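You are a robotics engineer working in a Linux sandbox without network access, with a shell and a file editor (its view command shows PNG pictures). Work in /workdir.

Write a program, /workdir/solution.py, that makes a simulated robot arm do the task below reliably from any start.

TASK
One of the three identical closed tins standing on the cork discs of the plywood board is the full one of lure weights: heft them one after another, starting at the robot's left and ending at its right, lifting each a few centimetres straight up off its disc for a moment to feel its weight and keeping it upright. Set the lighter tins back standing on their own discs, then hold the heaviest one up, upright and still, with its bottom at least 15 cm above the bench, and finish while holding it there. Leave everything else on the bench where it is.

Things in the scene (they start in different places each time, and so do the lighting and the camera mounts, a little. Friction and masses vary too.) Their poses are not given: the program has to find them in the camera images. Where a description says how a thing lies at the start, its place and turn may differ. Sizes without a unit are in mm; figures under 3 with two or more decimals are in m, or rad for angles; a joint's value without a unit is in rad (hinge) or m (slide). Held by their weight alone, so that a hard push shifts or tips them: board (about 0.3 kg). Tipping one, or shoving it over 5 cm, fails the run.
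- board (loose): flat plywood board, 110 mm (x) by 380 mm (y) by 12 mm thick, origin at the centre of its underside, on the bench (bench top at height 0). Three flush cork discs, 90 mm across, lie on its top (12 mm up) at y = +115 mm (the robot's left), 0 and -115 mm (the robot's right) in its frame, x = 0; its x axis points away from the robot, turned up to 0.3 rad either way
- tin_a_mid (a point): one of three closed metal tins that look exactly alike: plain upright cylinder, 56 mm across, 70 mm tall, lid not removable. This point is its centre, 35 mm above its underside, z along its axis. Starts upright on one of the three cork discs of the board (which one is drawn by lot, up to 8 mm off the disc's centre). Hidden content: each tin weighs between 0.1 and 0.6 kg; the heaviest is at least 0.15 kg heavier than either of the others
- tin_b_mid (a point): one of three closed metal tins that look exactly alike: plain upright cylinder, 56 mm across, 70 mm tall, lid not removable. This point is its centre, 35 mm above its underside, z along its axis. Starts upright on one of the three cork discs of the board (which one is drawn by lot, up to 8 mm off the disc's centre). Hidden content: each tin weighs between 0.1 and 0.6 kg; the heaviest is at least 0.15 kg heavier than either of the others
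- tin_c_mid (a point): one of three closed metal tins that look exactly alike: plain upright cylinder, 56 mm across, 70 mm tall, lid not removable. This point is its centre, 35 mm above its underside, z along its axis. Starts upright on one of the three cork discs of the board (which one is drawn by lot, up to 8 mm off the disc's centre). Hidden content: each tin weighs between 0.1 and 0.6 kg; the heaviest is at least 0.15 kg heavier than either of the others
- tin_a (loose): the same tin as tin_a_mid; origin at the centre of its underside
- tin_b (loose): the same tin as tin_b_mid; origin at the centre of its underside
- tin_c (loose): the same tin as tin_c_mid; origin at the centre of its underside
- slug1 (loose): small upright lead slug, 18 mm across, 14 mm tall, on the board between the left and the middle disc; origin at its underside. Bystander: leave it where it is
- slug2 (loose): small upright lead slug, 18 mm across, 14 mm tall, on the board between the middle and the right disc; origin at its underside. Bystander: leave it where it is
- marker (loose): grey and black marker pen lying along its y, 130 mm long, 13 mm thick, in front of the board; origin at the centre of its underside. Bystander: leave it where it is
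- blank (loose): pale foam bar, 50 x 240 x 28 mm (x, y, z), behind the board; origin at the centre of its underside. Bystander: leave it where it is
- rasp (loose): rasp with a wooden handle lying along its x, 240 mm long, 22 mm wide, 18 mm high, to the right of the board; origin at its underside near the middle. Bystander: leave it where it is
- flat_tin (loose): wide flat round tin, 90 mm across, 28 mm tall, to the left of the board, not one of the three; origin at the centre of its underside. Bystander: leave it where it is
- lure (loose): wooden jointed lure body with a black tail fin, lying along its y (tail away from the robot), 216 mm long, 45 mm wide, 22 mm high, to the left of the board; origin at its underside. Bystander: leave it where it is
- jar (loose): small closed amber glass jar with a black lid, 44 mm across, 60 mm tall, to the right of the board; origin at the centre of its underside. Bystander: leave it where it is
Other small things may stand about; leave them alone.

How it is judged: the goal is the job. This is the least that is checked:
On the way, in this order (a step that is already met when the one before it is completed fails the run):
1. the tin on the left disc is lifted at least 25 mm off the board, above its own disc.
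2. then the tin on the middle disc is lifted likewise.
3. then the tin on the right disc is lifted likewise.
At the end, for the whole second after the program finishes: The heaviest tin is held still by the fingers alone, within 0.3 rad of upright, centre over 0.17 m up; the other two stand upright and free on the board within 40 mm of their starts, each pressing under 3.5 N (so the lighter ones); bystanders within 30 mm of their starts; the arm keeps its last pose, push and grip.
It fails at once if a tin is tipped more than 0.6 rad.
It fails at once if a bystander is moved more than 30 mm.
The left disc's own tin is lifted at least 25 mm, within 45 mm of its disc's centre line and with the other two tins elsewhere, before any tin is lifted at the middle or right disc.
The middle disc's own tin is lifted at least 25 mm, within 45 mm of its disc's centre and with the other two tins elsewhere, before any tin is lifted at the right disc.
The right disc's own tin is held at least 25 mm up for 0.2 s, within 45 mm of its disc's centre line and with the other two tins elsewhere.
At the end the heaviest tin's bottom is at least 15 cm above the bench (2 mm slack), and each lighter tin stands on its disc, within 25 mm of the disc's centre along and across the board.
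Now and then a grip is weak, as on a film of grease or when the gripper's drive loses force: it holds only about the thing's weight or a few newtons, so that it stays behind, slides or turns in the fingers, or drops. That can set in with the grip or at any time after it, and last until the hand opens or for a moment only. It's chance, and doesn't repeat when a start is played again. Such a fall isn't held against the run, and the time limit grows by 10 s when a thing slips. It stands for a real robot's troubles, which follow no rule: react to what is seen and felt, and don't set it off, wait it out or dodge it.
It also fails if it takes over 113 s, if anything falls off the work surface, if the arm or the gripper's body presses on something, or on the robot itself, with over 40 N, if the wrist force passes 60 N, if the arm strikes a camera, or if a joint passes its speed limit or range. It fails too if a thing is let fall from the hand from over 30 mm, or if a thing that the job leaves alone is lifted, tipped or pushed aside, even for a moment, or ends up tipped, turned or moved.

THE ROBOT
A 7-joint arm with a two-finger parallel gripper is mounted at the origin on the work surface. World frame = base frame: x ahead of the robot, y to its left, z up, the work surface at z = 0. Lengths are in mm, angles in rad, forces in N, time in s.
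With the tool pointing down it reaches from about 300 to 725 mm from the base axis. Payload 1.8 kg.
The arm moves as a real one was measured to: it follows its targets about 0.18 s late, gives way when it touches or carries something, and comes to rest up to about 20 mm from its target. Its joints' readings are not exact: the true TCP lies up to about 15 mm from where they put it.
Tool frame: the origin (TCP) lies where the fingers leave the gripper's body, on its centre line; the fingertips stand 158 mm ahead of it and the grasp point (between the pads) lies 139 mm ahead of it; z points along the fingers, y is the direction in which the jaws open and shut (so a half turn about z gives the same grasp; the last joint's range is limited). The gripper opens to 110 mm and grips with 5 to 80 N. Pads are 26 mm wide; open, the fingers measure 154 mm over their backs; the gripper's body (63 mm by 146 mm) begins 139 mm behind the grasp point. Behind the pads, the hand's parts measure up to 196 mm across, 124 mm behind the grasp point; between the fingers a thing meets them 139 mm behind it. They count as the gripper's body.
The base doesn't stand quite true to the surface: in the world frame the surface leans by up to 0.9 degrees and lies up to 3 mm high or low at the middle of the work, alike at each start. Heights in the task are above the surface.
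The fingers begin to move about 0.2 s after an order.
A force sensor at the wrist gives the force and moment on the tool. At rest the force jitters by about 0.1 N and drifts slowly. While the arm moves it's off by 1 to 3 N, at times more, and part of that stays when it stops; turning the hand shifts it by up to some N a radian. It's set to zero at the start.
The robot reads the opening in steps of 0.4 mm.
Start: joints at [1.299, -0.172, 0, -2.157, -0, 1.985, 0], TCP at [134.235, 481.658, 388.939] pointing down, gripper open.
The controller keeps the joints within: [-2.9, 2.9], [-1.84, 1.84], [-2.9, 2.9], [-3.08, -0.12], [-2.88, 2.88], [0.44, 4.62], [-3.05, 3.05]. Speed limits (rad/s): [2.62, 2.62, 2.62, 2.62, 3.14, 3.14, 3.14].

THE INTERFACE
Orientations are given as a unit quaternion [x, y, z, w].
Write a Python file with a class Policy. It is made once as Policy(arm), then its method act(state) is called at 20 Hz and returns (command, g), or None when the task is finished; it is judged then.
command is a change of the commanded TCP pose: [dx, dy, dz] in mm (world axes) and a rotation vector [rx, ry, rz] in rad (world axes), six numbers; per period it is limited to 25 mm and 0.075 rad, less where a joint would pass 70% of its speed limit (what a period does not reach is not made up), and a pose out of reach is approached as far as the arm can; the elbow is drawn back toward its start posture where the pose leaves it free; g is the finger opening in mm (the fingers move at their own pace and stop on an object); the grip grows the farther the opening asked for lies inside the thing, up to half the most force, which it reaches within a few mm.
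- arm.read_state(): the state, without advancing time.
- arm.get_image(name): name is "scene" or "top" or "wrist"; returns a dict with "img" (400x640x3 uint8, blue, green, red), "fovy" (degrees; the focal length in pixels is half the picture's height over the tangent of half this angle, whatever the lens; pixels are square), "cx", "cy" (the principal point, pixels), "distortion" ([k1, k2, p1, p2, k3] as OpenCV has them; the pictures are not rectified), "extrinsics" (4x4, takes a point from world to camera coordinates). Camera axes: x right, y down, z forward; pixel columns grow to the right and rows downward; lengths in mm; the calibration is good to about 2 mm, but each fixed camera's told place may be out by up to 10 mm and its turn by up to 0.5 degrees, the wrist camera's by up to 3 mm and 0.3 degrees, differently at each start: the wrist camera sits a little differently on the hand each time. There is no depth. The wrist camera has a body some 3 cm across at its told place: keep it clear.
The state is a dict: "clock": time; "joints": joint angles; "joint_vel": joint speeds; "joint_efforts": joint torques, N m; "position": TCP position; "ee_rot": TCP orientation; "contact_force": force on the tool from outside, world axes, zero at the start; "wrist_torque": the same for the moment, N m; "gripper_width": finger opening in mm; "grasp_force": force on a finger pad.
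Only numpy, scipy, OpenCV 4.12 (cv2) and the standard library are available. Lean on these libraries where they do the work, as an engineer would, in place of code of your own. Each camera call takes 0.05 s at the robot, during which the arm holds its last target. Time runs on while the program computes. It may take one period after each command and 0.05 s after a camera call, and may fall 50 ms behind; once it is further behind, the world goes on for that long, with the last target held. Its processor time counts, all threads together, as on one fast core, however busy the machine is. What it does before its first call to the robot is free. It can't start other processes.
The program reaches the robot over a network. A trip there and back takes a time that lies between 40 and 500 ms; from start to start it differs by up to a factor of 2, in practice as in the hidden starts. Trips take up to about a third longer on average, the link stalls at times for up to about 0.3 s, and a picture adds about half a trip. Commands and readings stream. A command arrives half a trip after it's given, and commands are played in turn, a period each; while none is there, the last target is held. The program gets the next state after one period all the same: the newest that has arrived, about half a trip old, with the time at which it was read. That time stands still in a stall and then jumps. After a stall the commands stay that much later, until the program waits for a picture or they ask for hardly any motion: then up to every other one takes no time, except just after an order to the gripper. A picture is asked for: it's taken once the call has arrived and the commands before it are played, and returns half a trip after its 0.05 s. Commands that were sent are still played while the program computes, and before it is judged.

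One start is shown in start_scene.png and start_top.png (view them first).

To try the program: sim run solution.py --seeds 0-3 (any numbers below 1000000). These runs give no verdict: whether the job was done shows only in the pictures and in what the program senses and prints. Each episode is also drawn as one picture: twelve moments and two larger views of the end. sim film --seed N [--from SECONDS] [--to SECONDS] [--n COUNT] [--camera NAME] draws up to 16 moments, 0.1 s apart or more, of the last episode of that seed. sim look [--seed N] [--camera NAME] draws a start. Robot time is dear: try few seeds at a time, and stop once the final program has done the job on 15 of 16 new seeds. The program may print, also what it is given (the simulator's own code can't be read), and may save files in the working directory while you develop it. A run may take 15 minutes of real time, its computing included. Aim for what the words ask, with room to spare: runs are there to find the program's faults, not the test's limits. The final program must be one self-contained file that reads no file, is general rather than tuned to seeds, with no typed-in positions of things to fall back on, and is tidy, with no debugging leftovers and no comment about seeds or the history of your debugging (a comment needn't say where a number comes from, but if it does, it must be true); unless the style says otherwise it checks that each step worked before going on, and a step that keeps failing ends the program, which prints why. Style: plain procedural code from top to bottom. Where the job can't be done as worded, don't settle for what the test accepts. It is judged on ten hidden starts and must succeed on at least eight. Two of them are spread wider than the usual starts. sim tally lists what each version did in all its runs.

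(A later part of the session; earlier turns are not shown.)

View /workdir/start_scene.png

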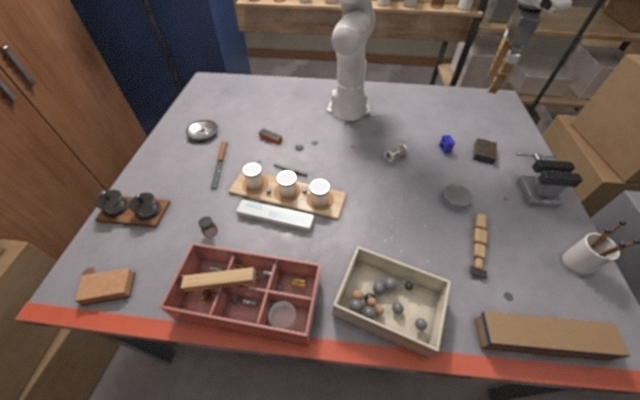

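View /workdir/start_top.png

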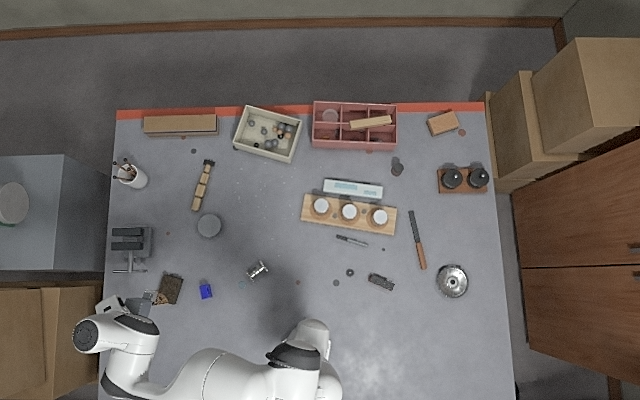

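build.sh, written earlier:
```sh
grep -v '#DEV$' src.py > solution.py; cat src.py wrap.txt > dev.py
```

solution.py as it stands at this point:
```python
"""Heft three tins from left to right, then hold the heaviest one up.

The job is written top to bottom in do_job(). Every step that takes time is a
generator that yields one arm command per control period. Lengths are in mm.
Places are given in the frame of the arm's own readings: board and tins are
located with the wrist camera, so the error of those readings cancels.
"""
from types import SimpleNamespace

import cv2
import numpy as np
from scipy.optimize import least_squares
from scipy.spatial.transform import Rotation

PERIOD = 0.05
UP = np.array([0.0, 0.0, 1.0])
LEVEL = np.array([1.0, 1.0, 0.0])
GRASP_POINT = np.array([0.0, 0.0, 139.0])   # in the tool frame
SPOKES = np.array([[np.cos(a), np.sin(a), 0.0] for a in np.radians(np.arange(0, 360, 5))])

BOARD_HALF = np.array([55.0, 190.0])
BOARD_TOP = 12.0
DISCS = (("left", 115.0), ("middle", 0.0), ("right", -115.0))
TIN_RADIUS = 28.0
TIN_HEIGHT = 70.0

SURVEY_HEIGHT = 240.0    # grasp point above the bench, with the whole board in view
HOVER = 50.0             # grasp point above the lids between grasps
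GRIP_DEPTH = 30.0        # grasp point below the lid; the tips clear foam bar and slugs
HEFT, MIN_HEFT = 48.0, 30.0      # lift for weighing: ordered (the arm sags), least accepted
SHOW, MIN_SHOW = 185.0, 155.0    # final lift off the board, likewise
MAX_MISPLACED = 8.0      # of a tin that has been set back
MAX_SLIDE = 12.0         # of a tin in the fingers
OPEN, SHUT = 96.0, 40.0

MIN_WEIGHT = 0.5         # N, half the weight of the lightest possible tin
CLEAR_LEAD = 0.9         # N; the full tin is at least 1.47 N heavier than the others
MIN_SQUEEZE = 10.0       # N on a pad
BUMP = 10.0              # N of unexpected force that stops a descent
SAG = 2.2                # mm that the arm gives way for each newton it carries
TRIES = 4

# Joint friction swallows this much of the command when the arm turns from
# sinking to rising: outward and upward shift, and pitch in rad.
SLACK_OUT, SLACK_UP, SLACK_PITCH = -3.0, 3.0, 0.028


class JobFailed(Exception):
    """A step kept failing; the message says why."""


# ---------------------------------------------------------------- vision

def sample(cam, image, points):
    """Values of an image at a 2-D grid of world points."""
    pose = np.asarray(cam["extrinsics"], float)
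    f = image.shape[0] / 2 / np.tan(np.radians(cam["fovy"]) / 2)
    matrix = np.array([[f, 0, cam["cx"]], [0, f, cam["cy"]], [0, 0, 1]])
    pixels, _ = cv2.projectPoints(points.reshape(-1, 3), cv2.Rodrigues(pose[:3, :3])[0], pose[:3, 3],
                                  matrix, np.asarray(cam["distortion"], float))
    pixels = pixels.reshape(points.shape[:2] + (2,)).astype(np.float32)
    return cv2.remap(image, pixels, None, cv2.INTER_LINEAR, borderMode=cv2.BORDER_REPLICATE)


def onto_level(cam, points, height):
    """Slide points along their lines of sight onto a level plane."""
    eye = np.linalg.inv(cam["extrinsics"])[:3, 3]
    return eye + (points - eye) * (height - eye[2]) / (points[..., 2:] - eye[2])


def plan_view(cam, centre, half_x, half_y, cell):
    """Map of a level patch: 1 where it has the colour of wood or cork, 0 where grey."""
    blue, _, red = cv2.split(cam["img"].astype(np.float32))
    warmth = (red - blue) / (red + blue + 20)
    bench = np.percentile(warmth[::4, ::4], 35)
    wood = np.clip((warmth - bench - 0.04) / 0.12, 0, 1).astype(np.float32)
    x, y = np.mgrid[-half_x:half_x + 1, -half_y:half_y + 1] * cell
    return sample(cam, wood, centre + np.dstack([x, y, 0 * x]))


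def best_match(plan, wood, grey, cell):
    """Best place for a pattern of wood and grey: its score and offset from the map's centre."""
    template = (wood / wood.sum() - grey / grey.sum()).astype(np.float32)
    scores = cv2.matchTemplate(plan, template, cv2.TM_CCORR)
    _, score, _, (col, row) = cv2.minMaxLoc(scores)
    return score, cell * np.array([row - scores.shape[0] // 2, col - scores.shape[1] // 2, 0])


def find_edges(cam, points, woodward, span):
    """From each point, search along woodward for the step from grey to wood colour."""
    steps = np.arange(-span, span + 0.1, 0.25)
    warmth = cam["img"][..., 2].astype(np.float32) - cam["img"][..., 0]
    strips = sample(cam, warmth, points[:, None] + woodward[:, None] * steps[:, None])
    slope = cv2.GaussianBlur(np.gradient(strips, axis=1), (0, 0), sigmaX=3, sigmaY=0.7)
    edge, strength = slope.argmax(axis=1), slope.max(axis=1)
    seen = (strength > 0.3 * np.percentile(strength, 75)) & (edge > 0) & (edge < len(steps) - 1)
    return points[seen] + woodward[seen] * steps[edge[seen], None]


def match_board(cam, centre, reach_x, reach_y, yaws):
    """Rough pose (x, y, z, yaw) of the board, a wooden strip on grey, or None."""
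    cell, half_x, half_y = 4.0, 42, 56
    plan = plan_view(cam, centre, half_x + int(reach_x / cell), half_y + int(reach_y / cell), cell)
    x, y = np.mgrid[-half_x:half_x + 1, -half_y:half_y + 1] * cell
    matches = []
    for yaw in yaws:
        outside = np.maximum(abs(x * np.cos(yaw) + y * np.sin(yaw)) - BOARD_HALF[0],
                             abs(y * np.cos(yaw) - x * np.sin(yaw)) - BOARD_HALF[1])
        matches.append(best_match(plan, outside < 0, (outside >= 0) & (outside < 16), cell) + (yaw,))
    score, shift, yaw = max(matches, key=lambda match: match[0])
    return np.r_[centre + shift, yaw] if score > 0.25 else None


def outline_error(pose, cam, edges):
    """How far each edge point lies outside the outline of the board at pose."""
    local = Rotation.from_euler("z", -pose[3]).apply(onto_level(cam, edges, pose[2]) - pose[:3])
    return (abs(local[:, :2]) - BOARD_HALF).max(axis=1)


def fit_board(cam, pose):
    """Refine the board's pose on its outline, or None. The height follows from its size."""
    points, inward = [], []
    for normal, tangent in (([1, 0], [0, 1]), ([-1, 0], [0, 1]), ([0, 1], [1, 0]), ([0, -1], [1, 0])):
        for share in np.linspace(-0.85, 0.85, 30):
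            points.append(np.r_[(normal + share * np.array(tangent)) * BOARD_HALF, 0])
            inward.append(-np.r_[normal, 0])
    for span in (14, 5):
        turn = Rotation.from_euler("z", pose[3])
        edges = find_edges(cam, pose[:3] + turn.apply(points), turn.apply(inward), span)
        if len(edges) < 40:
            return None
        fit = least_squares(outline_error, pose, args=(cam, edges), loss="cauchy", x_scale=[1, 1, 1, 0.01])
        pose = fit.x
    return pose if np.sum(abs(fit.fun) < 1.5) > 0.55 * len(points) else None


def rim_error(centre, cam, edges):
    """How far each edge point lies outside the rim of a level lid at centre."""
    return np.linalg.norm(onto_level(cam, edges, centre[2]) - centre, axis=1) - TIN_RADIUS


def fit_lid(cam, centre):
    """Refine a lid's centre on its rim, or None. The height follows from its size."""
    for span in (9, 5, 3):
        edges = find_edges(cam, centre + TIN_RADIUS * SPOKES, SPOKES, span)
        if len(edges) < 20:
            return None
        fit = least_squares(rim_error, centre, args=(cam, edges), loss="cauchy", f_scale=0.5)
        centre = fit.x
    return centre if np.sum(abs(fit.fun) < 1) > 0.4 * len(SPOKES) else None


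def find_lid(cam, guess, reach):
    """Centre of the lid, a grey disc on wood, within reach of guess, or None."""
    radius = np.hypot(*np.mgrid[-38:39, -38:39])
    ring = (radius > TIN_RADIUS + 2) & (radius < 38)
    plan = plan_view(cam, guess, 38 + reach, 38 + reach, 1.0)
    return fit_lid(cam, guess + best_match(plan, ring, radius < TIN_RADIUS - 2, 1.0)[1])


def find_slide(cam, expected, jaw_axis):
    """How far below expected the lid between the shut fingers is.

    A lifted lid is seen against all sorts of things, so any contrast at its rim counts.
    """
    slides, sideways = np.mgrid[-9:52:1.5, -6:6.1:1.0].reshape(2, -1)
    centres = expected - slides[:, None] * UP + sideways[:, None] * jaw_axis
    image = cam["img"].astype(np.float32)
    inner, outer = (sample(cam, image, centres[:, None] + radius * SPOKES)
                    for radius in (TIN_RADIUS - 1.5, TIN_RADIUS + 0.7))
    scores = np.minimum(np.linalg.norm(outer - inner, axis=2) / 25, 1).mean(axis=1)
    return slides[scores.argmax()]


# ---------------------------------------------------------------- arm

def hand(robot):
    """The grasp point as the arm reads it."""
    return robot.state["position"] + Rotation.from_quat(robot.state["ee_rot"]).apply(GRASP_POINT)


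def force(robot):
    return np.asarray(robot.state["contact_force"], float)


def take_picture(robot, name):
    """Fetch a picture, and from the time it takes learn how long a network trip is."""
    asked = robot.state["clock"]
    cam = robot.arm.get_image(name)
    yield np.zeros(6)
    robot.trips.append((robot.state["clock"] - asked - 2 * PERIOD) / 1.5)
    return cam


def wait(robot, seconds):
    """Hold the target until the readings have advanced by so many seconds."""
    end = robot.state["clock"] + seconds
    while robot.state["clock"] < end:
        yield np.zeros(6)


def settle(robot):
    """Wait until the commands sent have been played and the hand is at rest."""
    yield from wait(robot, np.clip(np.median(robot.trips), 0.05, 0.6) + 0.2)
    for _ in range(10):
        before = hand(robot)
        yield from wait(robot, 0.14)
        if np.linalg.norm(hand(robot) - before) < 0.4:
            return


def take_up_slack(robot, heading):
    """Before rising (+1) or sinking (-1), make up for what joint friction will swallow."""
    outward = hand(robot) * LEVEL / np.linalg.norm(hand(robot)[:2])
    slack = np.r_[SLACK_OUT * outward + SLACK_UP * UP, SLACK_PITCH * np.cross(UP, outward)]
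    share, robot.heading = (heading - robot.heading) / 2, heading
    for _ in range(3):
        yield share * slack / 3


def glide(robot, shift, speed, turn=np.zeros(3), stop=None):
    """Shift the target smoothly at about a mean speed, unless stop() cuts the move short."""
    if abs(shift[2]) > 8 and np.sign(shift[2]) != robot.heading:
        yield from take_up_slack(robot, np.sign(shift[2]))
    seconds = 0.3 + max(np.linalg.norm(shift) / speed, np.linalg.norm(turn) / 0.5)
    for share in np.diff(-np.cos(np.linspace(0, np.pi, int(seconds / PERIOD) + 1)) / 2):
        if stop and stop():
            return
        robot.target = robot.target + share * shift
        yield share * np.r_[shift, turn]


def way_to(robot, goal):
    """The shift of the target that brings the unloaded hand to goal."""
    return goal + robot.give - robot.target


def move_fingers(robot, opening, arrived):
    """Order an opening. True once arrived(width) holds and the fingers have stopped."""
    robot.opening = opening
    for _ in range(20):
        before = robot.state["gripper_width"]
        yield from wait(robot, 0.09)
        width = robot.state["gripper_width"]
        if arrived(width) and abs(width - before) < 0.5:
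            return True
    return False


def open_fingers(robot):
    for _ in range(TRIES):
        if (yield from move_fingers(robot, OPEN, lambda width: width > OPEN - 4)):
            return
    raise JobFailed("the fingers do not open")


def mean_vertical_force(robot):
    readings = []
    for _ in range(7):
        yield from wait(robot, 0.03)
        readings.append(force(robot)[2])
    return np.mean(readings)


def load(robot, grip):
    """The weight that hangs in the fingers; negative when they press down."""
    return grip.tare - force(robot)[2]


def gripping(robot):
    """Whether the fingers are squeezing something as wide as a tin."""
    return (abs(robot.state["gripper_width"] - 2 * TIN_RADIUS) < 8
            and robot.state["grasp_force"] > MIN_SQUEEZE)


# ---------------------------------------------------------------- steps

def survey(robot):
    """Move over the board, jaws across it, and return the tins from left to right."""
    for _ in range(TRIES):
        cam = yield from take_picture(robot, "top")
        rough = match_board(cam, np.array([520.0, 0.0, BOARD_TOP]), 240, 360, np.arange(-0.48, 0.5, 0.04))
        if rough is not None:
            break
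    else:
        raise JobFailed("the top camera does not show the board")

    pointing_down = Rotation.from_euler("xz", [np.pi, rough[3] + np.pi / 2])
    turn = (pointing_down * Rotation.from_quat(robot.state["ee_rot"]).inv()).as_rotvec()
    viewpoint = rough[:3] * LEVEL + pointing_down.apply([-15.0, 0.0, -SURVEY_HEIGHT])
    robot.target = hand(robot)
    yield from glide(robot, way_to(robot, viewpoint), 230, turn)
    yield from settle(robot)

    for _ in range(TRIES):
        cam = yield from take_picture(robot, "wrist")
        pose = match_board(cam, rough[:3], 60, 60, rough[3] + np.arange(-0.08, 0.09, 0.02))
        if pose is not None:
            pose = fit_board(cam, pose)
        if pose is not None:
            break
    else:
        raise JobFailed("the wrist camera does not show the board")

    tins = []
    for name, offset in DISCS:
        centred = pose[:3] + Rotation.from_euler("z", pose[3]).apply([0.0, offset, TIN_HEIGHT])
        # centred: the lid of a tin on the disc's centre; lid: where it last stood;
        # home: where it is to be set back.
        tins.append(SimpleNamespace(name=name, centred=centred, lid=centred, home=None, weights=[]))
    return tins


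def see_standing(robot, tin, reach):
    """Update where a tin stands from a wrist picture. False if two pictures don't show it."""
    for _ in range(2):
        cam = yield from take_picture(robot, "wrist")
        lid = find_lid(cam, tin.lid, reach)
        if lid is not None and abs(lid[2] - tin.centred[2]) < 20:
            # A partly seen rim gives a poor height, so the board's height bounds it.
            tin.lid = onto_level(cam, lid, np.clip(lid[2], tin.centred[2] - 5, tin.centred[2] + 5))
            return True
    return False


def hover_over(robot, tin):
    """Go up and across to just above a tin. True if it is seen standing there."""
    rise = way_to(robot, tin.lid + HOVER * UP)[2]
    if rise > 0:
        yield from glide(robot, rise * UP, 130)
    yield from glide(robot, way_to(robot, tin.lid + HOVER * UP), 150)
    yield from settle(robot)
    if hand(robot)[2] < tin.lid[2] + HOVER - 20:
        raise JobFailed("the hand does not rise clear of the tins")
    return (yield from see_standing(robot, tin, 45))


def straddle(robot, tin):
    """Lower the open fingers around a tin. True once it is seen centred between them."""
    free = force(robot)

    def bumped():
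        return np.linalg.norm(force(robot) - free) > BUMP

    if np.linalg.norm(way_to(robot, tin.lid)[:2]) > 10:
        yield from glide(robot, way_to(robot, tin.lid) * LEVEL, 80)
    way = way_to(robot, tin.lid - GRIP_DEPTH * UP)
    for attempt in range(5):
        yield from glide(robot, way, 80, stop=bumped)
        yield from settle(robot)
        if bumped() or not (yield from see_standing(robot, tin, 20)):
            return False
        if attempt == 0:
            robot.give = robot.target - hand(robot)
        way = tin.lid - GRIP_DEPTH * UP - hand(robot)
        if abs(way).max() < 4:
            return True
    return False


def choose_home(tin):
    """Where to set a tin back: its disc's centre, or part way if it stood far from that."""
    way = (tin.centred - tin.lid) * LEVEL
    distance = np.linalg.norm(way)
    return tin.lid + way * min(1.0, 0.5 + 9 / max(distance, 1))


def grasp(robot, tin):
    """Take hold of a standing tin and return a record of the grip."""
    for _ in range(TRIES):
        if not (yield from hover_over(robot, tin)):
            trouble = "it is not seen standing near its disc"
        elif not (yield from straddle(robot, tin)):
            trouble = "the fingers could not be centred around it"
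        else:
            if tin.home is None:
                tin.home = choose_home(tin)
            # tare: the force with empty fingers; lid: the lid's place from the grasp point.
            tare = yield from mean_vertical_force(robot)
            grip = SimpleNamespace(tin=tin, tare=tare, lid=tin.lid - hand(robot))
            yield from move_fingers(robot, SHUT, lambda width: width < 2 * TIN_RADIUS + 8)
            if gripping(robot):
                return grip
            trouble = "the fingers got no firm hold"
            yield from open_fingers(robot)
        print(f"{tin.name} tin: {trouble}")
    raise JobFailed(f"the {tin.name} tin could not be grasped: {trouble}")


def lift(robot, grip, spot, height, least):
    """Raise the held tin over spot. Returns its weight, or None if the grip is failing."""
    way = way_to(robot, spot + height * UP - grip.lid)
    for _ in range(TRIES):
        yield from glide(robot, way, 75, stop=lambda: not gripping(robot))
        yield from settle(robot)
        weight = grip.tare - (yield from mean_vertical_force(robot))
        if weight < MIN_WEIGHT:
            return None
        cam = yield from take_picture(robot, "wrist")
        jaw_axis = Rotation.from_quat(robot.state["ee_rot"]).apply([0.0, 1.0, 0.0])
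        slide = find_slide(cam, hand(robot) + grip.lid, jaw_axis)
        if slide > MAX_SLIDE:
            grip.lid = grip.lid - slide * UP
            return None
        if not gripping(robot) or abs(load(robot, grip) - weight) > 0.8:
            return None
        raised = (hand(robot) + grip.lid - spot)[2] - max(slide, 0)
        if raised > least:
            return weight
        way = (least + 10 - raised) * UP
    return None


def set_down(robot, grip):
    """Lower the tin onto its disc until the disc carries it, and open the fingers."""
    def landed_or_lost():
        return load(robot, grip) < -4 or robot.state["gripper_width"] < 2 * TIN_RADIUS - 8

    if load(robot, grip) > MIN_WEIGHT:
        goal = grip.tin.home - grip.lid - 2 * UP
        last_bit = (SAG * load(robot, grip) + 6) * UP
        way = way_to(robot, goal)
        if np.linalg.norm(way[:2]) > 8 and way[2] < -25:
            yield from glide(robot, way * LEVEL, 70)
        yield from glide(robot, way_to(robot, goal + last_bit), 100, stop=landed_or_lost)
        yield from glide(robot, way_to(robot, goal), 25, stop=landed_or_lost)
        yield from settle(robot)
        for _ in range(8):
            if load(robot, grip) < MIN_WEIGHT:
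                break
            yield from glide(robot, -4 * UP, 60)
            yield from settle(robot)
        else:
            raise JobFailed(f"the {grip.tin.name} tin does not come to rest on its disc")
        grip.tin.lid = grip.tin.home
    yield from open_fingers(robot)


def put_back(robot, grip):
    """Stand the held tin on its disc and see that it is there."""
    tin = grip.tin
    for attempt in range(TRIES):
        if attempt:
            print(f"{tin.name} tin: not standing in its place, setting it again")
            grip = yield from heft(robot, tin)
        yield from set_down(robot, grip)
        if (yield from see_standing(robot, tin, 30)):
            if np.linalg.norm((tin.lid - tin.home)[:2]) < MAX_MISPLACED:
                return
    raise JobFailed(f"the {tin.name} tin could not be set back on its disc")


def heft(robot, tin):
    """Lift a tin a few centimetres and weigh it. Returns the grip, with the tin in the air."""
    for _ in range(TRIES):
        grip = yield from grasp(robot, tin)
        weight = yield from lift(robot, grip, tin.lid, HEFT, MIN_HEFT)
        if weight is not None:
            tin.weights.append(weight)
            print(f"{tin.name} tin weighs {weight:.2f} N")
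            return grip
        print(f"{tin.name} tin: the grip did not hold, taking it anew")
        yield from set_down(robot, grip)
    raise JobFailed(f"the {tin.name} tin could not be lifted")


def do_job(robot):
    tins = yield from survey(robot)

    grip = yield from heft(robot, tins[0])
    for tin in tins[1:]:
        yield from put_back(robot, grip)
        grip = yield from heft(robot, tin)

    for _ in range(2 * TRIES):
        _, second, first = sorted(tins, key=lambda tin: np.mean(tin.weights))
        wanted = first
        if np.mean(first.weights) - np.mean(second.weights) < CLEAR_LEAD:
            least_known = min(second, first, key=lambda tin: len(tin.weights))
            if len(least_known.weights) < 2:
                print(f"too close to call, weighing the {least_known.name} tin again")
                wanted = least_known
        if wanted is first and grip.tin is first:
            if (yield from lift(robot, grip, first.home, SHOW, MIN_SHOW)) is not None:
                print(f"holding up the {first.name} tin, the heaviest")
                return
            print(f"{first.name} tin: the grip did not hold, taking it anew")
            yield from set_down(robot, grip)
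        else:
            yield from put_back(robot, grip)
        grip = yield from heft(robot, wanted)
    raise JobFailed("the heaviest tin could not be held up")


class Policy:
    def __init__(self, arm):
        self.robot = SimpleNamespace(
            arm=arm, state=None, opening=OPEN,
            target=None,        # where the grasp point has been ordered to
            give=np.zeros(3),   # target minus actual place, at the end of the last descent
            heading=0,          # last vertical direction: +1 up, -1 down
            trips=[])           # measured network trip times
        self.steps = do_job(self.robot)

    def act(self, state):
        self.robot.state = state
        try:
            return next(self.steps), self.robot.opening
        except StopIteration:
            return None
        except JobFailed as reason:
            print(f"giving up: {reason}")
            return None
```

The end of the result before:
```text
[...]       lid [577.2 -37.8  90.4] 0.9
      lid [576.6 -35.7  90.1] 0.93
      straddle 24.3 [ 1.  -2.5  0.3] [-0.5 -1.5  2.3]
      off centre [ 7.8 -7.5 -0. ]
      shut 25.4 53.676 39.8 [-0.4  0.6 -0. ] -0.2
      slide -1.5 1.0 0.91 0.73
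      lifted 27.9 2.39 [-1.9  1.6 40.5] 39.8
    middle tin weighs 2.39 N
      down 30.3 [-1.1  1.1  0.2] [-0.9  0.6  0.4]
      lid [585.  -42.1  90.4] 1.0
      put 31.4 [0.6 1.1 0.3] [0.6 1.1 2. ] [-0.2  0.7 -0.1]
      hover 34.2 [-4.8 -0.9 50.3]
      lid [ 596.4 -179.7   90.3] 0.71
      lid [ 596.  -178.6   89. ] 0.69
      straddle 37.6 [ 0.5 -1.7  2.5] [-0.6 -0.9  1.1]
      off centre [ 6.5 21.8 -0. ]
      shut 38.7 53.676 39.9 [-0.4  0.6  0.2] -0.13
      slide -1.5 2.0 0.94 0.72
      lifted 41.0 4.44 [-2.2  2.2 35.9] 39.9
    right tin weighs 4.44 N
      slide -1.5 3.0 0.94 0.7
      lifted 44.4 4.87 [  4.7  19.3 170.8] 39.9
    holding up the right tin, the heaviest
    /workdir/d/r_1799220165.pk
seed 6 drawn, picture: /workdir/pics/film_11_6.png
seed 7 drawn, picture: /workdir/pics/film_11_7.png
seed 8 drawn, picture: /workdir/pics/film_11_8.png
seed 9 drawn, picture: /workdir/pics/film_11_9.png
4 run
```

```bash
cd /workdir; cat > view.py <<'E'
import pickle,glob,sys
from solution import *
out=[]
for f in sorted(glob.glob('d/r_*'))[int(sys.argv[1]):]:
    L,I=pickle.load(open(f,'rb'))
    r=match_board(I[0],np.array([520.,0,12]),240,360,np.arange(-.48,.5,.04))
    p=fit_board(I[1],match_board(I[1],r[:3],60,60,r[3]+np.arange(-.08,.09,.02)))
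    a,b=np.meshgrid(np.arange(-100,100,.8),np.arange(230,-230,-.8)); y=p[3]
    P=np.dstack([p[0]+a*np.cos(y)-b*np.sin(y),p[1]+a*np.sin(y)+b*np.cos(y),0*a+p[2]])
    for im in (I[1],I[-1]):
        o=sample(im,im['img'],P)
        for _,d in DISCS: cv2.circle(o,(125,int((230-d)/.8)),56,(0,255,0),1)
        out.append(o)
cv2.imwrite('m.png',np.hstack(out))
E
python3 view.py 4
```

View /workdir/m.png

View /workdir/pics/film_11_7.png

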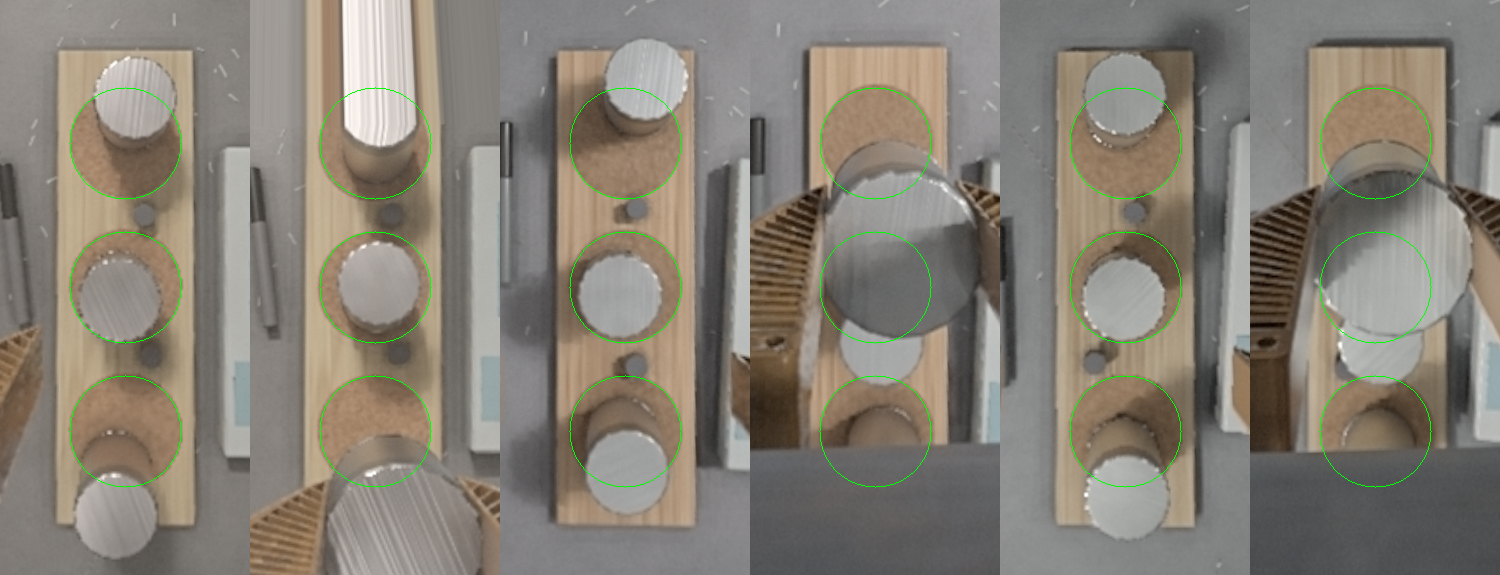

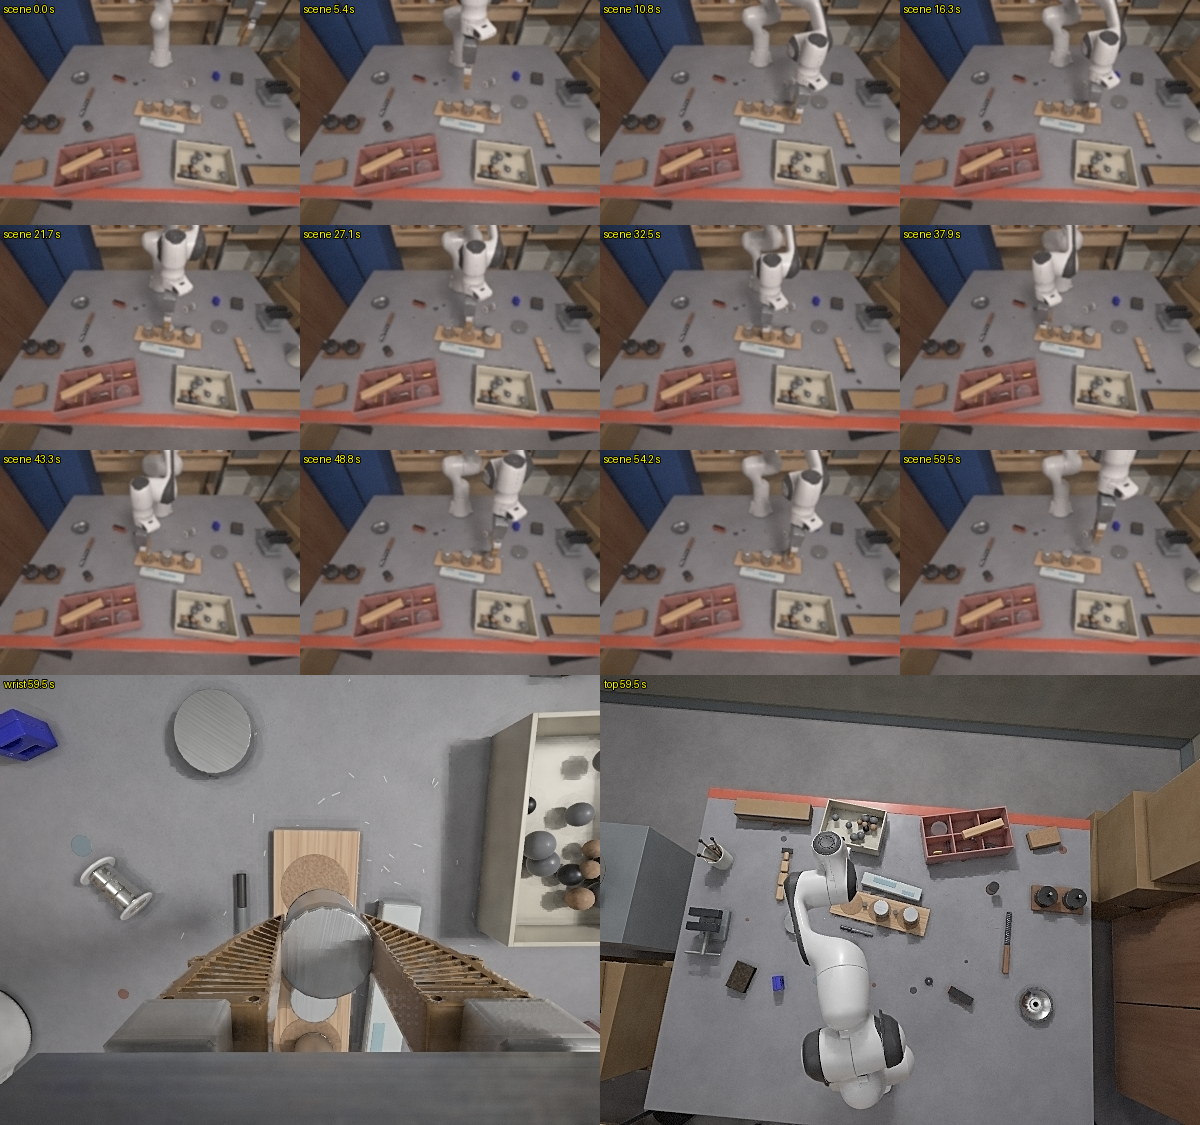

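```bash
cd /workdir; python3 - <<'E'
s=open('src.py').read()
def rep(a,b):
    global s
    assert s.count(a)==1,a
    s=s.replace(a,b)
def between(a,b,new):
    global s
    i=s.index(a); j=s.index(b,i); s=s[:i]+new+s[j:]
between("        # centred: the lid","    return tins",'''        lid = find_standing_lid(cam, centred, 45, centred[2])
        tins.append(SimpleNamespace(
            name=name, weights=[],
            centred=centred,                        # the lid of a tin on the disc's centre
            surveyed=lid,                           # the lid in the same picture, or None
            lid=centred if lid is None else lid,    # the lid where the tin last stood
            home=None))                             # the lid where the tin is to be set back
''')
between("def find_lid","def find_slide",'''def find_standing_lid(cam, guess, reach, height):
    """Centre of a lid (a grey disc on wood) within reach of guess at about height, or None."""
    radius = np.hypot(*np.mgrid[-38:39, -38:39])
    ring = (radius > TIN_RADIUS + 2) & (radius < 38)
    plan = plan_view(cam, guess, 38 + reach, 38 + reach, 1.0)
    lid = fit_lid(cam, guess + best_match(plan, ring, radius < TIN_RADIUS - 2, 1.0)[1])
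    if lid is None or abs(lid[2] - height) > 20:
        return None
    # A partly seen rim gives a poor height, so the expected height bounds it.
    return onto_level(cam, lid, np.clip(lid[2], height - 5, height + 5))


''')
between("        lid = find_lid(cam, tin.lid, reach)","            return True",'''        lid = find_standing_lid(cam, tin.lid, reach, tin.centred[2])
        if lid is not None:
            tin.lid = lid
''')
rep("    way = (tin.centred - tin.lid) * LEVEL\n","    way = (tin.centred - (tin.lid if tin.surveyed is None else tin.surveyed)) * LEVEL\n")
open('src.py','w').write(s)
E
sh build.sh; sim run dev.py --seeds 10-15 > o.txt; grep -vE '^ +(hover|down|board|shut|straddle)' o.txt | awk '!/^ +lid/ || $NF<0.75'
```

```text
seed 10: ran (58.69 s)
  peaks (forces smoothed over 0.04 s; joint_speed as a share of its limit): {'wrist_N': 6.06, 'joint_speed': 0.25}
  printed:
    fit [ 454.2 -186.8   15.3   -0.2] 0.85
      lid [ 429.3 -306.9   91.2] 0.74
      off centre [-10.8  -6.5   0. ]
      slide -1.5 -2.0 0.97 0.78
      lifted 14.2 5.1 [-3.6  2.  37.3] 40.0
    left tin weighs 5.10 N
      put 18.1 [-4.7  2.7 -0. ] [-3.4  8.7 -0.7] [-0.2 -0.3 -0.3]
      off centre [-0.1 -9.2 -0. ]
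      slide -1.5 -3.0 0.98 0.8
      lifted 27.0 1.48 [-0.9  1.5 43.3] 39.9
    middle tin weighs 1.48 N
      put 30.6 [-2.1  1.1  0.3] [-1.8  5.4  0.8] [-0.3 -0.3  0.2]
      off centre [ 0.   8.3 -0. ]
      slide 1.5 -1.0 0.97 0.75
      lifted 39.8 2.84 [-0.8  2.4 41.3] 39.9
    right tin weighs 2.84 N
      put 43.4 [-3.2  1.3 -0.3] [-4.5  3.   2.2] [-0.2 -0.5 -0. ]
      slide 0.0 -2.0 0.98 0.8
      lifted 53.9 4.98 [-3.9 -0.1 37.6] 39.8
    left tin weighs 4.98 N
      slide 0.0 -2.0 0.99 0.81
      lifted 57.2 5.37 [  3.2  -2.1 171.9] 39.8
    holding up the left tin, the heaviest
    /workdir/d/r_1799220281.pk
seed 11: ran (56.12 s)
  peaks (forces smoothed over 0.04 s; joint_speed as a share of its limit): {'wrist_N': 8.87, 'joint_speed': 0.23}
  printed:
    fit [ 414.9 -121.1   13.7   -0.3] 0.8333333333333334
      lid [ 362.2 -255.6   91.9] 0.44
      off centre [ 1.1 -8.  -0. ]
      slide 1.5 2.0 0.94 0.75
      lifted 12.8 2.27 [-2.1  0.5 42.2] 39.8
    left tin weighs 2.27 N
      put 16.5 [1.7 0.5 0.5] [1.  7.8 1.6] [-0.2 -0.4  0.4]
      off centre [-2.2 -6.2 -0. ]
      slide 0.0 2.0 0.92 0.71
      lifted 25.4 4.67 [-4.   0.9 38.5] 39.8
    middle tin weighs 4.67 N
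      put 28.7 [-0.6  0.6  0.2] [-1.7  5.2  3.2] [-0.3 -0.   0.5]
      lid [ 358.9 -258.1   86.2] 0.69
      lid [ 359.  -256.    85.3] 0.61
      off centre [20.  26.2 -0. ]
      slide 0.0 0.0 0.9 0.75
      lifted 38.2 1.69 [-1.2  0.9 43.6] 39.8
    right tin weighs 1.69 N
      put 42.1 [-0.6 -2.   0.2] [-8.  -6.5  1.8] [-0.1 -0.1  0.3]
      slide 1.5 1.0 0.96 0.73
      lifted 51.2 4.86 [-3.8  1.2 38.7] 39.7
    middle tin weighs 4.86 N
      slide -1.5 2.0 0.92 0.68
      lifted 54.7 4.75 [ -0.7   0.6 172.9] 39.7
    holding up the middle tin, the heaviest
    /workdir/d/r_1799220281.pk
seed 12: ran (57.51 s)
  peaks (forces smoothed over 0.04 s; joint_speed as a share of its limit): {'wrist_N': 7.98, 'joint_speed': 0.22}
  printed:
    fit [490.4 142.6  16.3  -0.2] 0.975
      off centre [-0.  -4.6 -0. ]
      slide 0.0 4.0 0.97 0.83
      lifted 13.1 1.95 [-1.9  1.3 43.2] 39.8
    left tin weighs 1.95 N
      put 16.4 [ 1.6  0.8 -0.2] [-0.3  6.2 -0.2] [-0.5 -0.1  0.2]
      off centre [  1.6 -13.   -0. ]
      slide -1.5 0.0 0.98 0.9
      lifted 25.9 5.28 [-4.3 -0.3 36.5] 39.7
    middle tin weighs 5.28 N
      put 29.9 [-4.6 -0.4  0.1] [-6.7  3.3  0.5] [-0.6  0.1  0.1]
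      off centre [ 5.6 -3.9 -0. ]
      slide 0.0 3.0 0.96 0.79
      lifted 39.8 2.37 [-2.5  0.1 41.5] 40.0
    right tin weighs 2.37 N
      put 43.0 [-1.8 -0.4 -0.4] [-4.4  0.4  1.4] [-0.5 -0.1  0.3]
      slide 0.0 0.0 0.99 0.89
      lifted 52.5 5.43 [-3.6 -2.1 37. ] 39.9
    middle tin weighs 5.43 N
      slide -1.5 1.0 0.97 0.91
      lifted 56.0 5.76 [  3.3  -1.2 171.6] 39.9
    holding up the middle tin, the heaviest
    /workdir/d/r_1799220280.pk
seed 13: ran (45.54 s)
  peaks (forces smoothed over 0.04 s; joint_speed as a share of its limit): {'wrist_N': 5.85, 'joint_speed': 0.22}
  printed:
    fit [455.1 180.   14.2  -0.2] 1.0
      off centre [ -4.  -14.1   0. ]
      slide 0.0 3.0 0.99 0.79
      lifted 14.3 1.26 [-2.1  0.8 43.4] 39.8
    left tin weighs 1.26 N
      put 18.1 [1.2 1.2 0.1] [-3.   4.8  0. ] [ 0.5 -0.1  0.3]
      off centre [ 1.9 -2.  -0. ]
      slide -1.5 1.0 0.97 0.78
      lifted 27.8 2.53 [-2.5 -0.1 41.4] 39.8
    middle tin weighs 2.53 N
      put 31.3 [ 0.  -0.3 -0.1] [-3.5  2.8  1.6] [ 0.4 -0.3 -0.2]
      off centre [  8.  -10.6  -0. ]
      slide 0.0 4.0 0.98 0.77
      lifted 40.7 4.87 [-4.5 -1.1 37.8] 39.8
    right tin weighs 4.87 N
      slide 1.5 3.0 0.96 0.64
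      lifted 44.0 4.98 [  6.  -11.5 172. ] 39.8
    holding up the right tin, the heaviest
    /workdir/d/r_1799220277.pk
seed 14: ran (61.17 s)
  peaks (forces smoothed over 0.04 s; joint_speed as a share of its limit): {'wrist_N': 6.37, 'joint_speed': 0.3}
  printed:
    fit [608.7  27.5  17.9   0.2] 0.8333333333333334
      lid [ 629.4 -105.9   92.6] 0.51
      off centre [ 10.6 -21.2   0. ]
      slide 0.0 2.0 0.95 0.84
      lifted 13.5 5.51 [-3.4 -0.6 35.7] 39.8
    left tin weighs 5.51 N
      put 17.4 [-1.5 -0.7  0.4] [-3.7  7.7 -2.5] [0.3 0.  0.1]
      off centre [ 2.3 -5.2 -0. ]
      slide 0.0 2.0 0.95 0.77
      lifted 26.3 2.08 [-1.1  1.6 43. ] 39.8
    middle tin weighs 2.08 N
      put 29.5 [0.3 1.5 0.1] [-0.6  5.3 -1.2] [ 0.2 -0.1 -0.1]
      lid [623.3 -91.8 107.7] 0.32
      lid [622.4 -92.8 103. ] 0.25
    right tin: the fingers could not be centred around it
      lid [ 628.3 -104.4   88.7] 0.74
      off centre [ 3.  20.9 -0. ]
      slide 1.5 1.0 0.98 0.78
      lifted 43.3 2.34 [-1.2  0.7 41.6] 39.9
    right tin weighs 2.34 N
      put 47.0 [-0.6 -0.4  0.3] [-1.9 -0.4  1. ] [ 0.2 -0.1 -0.2]
      slide 0.0 1.0 0.99 0.77
      lifted 56.3 5.34 [-3.  -3.1 34.9] 39.8
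    left tin weighs 5.34 N
      slide 0.0 1.0 0.97 0.8
      lifted 59.7 5.38 [  1.1  -2.9 170.4] 39.8
    holding up the left tin, the heaviest
    /workdir/d/r_1799220335.pk
seed 15: ran (60.83 s)
  peaks (forces smoothed over 0.04 s; joint_speed as a share of its limit): {'wrist_N': 5.58, 'joint_speed': 0.21}
  printed:
    fit [465.3   5.8  16.7  -0.3] 0.8333333333333334
      lid [ 434.9 -113.2   89. ] 0.72
      off centre [ 6.7 -4.6 -0. ]
      slide 0.0 0.0 0.97 0.75
      lifted 14.4 2.83 [-2.2  0.7 41.3] 39.8
    left tin weighs 2.83 N
      put 17.1 [-9.7  3.8  0.5] [-9.9 11.3  1.9] [-0.1 -0.   0.3]
    left tin: not standing in its place, setting it again
      slide 3.0 -2.0 0.95 0.73
      lifted 25.8 3.0 [-2.2 -0.3 41.4] 39.9
    left tin weighs 3.00 N
      put 29.9 [-3.9  2.   0.2] [-4.1  9.5  1.6] [-0.3 -0.1  0.6]
      off centre [-0.1 -9.2 -0. ]
      slide 0.0 -2.0 0.95 0.79
      lifted 40.5 1.87 [-1.4  0.4 43.3] 39.9
    middle tin weighs 1.87 N
      put 44.5 [-2.9  1.  -0.1] [-4.   5.7  0.8] [-0.1  0.3  0.5]
      off centre [-1.5  8.5 -0. ]
      slide 1.5 -2.0 0.93 0.69
      lifted 55.7 4.62 [-4.3  0.5 37.9] 39.9
    right tin weighs 4.62 N
      slide 1.5 -2.0 0.93 0.76
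      lifted 59.3 4.98 [ -3.9   6.8 172.2] 39.9
    holding up the right tin, the heaviest
    /workdir/d/r_1799220359.pk
seed 10 drawn, picture: /workdir/pics/film_17_10.png
seed 11 drawn, picture: /workdir/pics/film_17_11.png
seed 12 drawn, picture: /workdir/pics/film_17_12.png
seed 13 drawn, picture: /workdir/pics/film_17_13.png
seed 14 drawn, picture: /workdir/pics/film_17_14.png
seed 15 drawn, picture: /workdir/pics/film_17_15.png
6 run
```

```bash
cd /workdir; python3 - <<'E'
import pickle,glob
from solution import *
np.set_printoptions(precision=1,suppress=True)
L,I=pickle.load(open('d/r_1799220359.pk','rb'))
for l in L:
  if 13.5<l['clock']<17.3: print(round(l['clock'],2),l['out'][1],round(l['gripper_width'],1),round(l['grasp_force'],1),l['contact_force'],hand(SimpleNamespace(state=l)),l['out'][0][:3])
L,I=pickle.load(open('d/r_1799220335.pk','rb'))
J=[i for i in I if 30<i['st']['clock']<42]
cv2.imwrite('m.png',np.hstack([cv2.resize(i['img'][150:350,260:430],None,fx=2,fy=2,interpolation=cv2.INTER_CUBIC) for i in J]))
E
```

View /workdir/m.png

```text
13.54 40.0 53.7 39.8 [-0.1 -0.  -2.4] [490.1 125.1  97.7] [0. 0. 0.]
13.57 40.0 53.7 39.8 [-0.1 -0.1 -2.5] [490.1 125.1  97.7] [0. 0. 0.]
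13.62 40.0 53.7 39.8 [-0.1 -0.1 -2.5] [490.1 125.1  97.7] [0. 0. 0.]
13.68 40.0 53.7 39.8 [-0.1 -0.1 -2.5] [490.1 125.1  97.6] [0. 0. 0.]
13.73 40.0 53.7 39.8 [-0.2 -0.  -2.6] [490.1 125.1  97.7] [0. 0. 0.]
13.73 40.0 53.7 39.8 [-0.2 -0.  -2.6] [490.1 125.1  97.7] [0. 0. 0.]
13.78 40.0 53.7 39.8 [-0.2 -0.  -2.5] [490.1 125.1  97.7] [0. 0. 0.]
13.89 40.0 53.7 39.8 [-0.2 -0.1 -2.5] [490.1 125.1  97.7] [0. 0. 0.]
13.93 40.0 53.7 39.8 [-0.1 -0.  -2.5] [490.1 125.1  97.7] [0. 0. 0.]
14.43 40.0 53.7 39.8 [-0.2 -0.1 -2.6] [490.1 125.1  97.6] [ 0.3 -0.2 -0. ]
14.47 40.0 53.7 39.8 [-0.2 -0.1 -2.5] [490.1 125.1  97.6] [ 0.7 -0.5 -0. ]
14.53 40.0 53.7 39.8 [-0.2 -0.1 -2.5] [490.1 125.1  97.7] [ 1.1 -0.7 -0. ]
14.57 40.0 53.7 39.8 [-0.1 -0.1 -2.6] [490.1 125.1  97.6] [ 1.3 -0.9 -0. ]
14.6 40.0 53.7 39.8 [-0.2 -0.1 -2.5] [490.1 125.1  97.6] [ 1.3 -0.9 -0. ]
14.63 40.0 53.3 27.3 [-0.2 -0.3 -2.7] [490.  125.1  97.6] [ 1.1 -0.7 -0. ]
14.72 40.0 53.7 22.6 [-0.4 -0.2 -2.2] [490.  125.1  97.6] [ 0.7 -0.5 -0. ]
14.78 40.0 53.7 22.5 [-0.  -0.1 -2.1] [490.  125.1  97.6] [ 0.3 -0.2 -0. ]
14.83 40.0 52.9 22.5 [-0.1  0.  -2.1] [490.  125.   97.6] [ 1.   0.2 -1. ]
14.88 40.0 52.2 22.5 [-0.2 -0.1 -2. ] [490.  124.9  97.6] [ 1.   0.2 -1. ]
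14.93 40.0 49.1 22.5 [-1.1 -0.5 -0.1] [489.7 124.7  97.6] [ 1.   0.2 -1. ]
14.94 40.0 46.9 8.2 [ 1.2 -1.8  6.4] [489.9 124.6  97.8] [0. 0. 0.]
14.98 40.0 43.1 2.7 [ 1.  -0.4  3.7] [491.9 124.6  99.7] [0. 0. 0.]
15.07 40.0 40.4 0.0 [ 1.2 -0.2  1.2] [496.5 124.  103.7] [0. 0. 0.]
15.12 40.0 40.1 0.0 [0.7 0.3 0.7] [497.2 123.3 104.2] [0. 0. 0.]
15.18 40.0 40.1 0.0 [0.2 0.3 0.1] [497.3 122.5 104.2] [0. 0. 0.]
15.22 40.0 40.1 0.0 [ 0.1 -0.1  0.1] [497.3 121.9 104.2] [0. 0. 0.]
15.28 40.0 40.1 0.0 [-0.3 -0.   0.1] [497.4 121.6 104.2] [0. 0. 0.]
15.31 40.0 40.1 0.0 [ 0.1 -0.1  0.5] [497.4 121.5 104.2] [0. 0. 0.]
15.36 40.0 40.1 0.0 [-0.1 -0.   0.1] [497.5 121.4 104.2] [0. 0. 0.]
15.42 40.0 40.1 0.0 [-0.   0.1  0.3] [497.5 121.4 104.2] [0. 0. 0.]
15.47 40.0 40.1 0.0 [-0.   0.   0.4] [497.5 121.4 104.2] [0. 0. 0.]
15.52 40.0 40.1 0.0 [-0.2  0.1  0.2] [497.5 121.4 104.2] [0. 0. 0.]
15.57 40.0 40.1 0.0 [-0.1  0.1  0.3] [497.5 121.4 104.2] [0. 0. 0.]
15.62 96.0 40.1 0.0 [-0.1  0.   0.3] [497.5 121.4 104.2] [0. 0. 0.]
15.66 96.0 40.1 0.0 [-0.2  0.1  0.2] [497.5 121.4 104.2] [0. 0. 0.]
15.71 96.0 40.1 0.0 [0.1 0.1 0.3] [497.5 121.4 104.2] [0. 0. 0.]
15.78 96.0 40.1 0.0 [-0.1  0.   0.2] [497.5 121.4 104.2] [0. 0. 0.]
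15.82 96.0 40.1 0.0 [-0.1  0.1  0.1] [497.5 121.4 104.2] [0. 0. 0.]
15.88 96.0 40.1 0.0 [-0.1  0.1  0.2] [497.5 121.4 104.2] [0. 0. 0.]
15.92 96.0 40.1 0.0 [-0.1 -0.1  0.2] [497.5 121.4 104.2] [0. 0. 0.]
15.97 96.0 40.1 0.0 [-0.1 -0.1  0.3] [497.5 121.4 104.2] [0. 0. 0.]
16.01 96.0 40.1 0.0 [-0.2 -0.1  0.3] [497.5 121.4 104.2] [0. 0. 0.]
16.06 96.0 40.1 0.0 [-0.1 -0.   0.3] [497.5 121.4 104.2] [0. 0. 0.]
16.12 96.0 51.4 0.0 [-0.1  0.1  0.3] [497.5 121.4 104.2] [0. 0. 0.]
16.18 96.0 69.2 0.0 [-0.1  0.1  0.3] [497.5 121.4 104.2] [0. 0. 0.]
16.23 96.0 85.8 0.0 [-0.   0.   0.3] [497.5 121.4 104.2] [0. 0. 0.]
16.27 96.0 92.6 0.0 [-0.1  0.   0.4] [497.5 121.4 104.2] [0. 0. 0.]
16.32 96.0 94.9 0.0 [-0.1  0.1  0.3] [497.5 121.4 104.2] [0. 0. 0.]
16.36 96.0 95.3 0.0 [-0.1  0.1  0.3] [497.5 121.4 104.2] [0. 0. 0.]
16.41 96.0 95.6 0.0 [-0.1  0.1  0.2] [497.5 121.4 104.2] [0. 0. 0.]
16.48 96.0 96.0 0.0 [-0.1  0.   0.2] [497.5 121.4 104.2] [0. 0. 0.]
16.5 96.0 96.0 0.0 [-0.2  0.1  0.2] [497.5 121.4 104.2] [0. 0. 0.]
16.52 96.0 96.0 0.0 [-0.2  0.1  0.2] [497.4 121.4 104.2] [0. 0. 0.]
16.57 96.0 96.0 0.0 [-0.1  0.   0.3] [497.5 121.4 104.2] [0. 0. 0.]
16.65 96.0 96.0 0.0 [-0.   0.   0.2] [497.4 121.4 104.2] [0. 0. 0.]
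17.12 96.0 96.0 0.0 [-0.1 -0.   0.3] [497.4 121.4 104.2] [-1.  -0.2  1. ]
17.18 96.0 96.0 0.0 [-0.1  0.   0.2] [497.4 121.4 104.2] [-1.  -0.2  1. ]
17.19 96.0 96.0 0.0 [-0.1 -0.1  0.3] [497.4 121.4 104.2] [-1.  -0.2  1. ]
17.24 96.0 96.0 0.0 [-0.1  0.   0.3] [497.5 121.4 104.2] [0.  0.  0.7]
```

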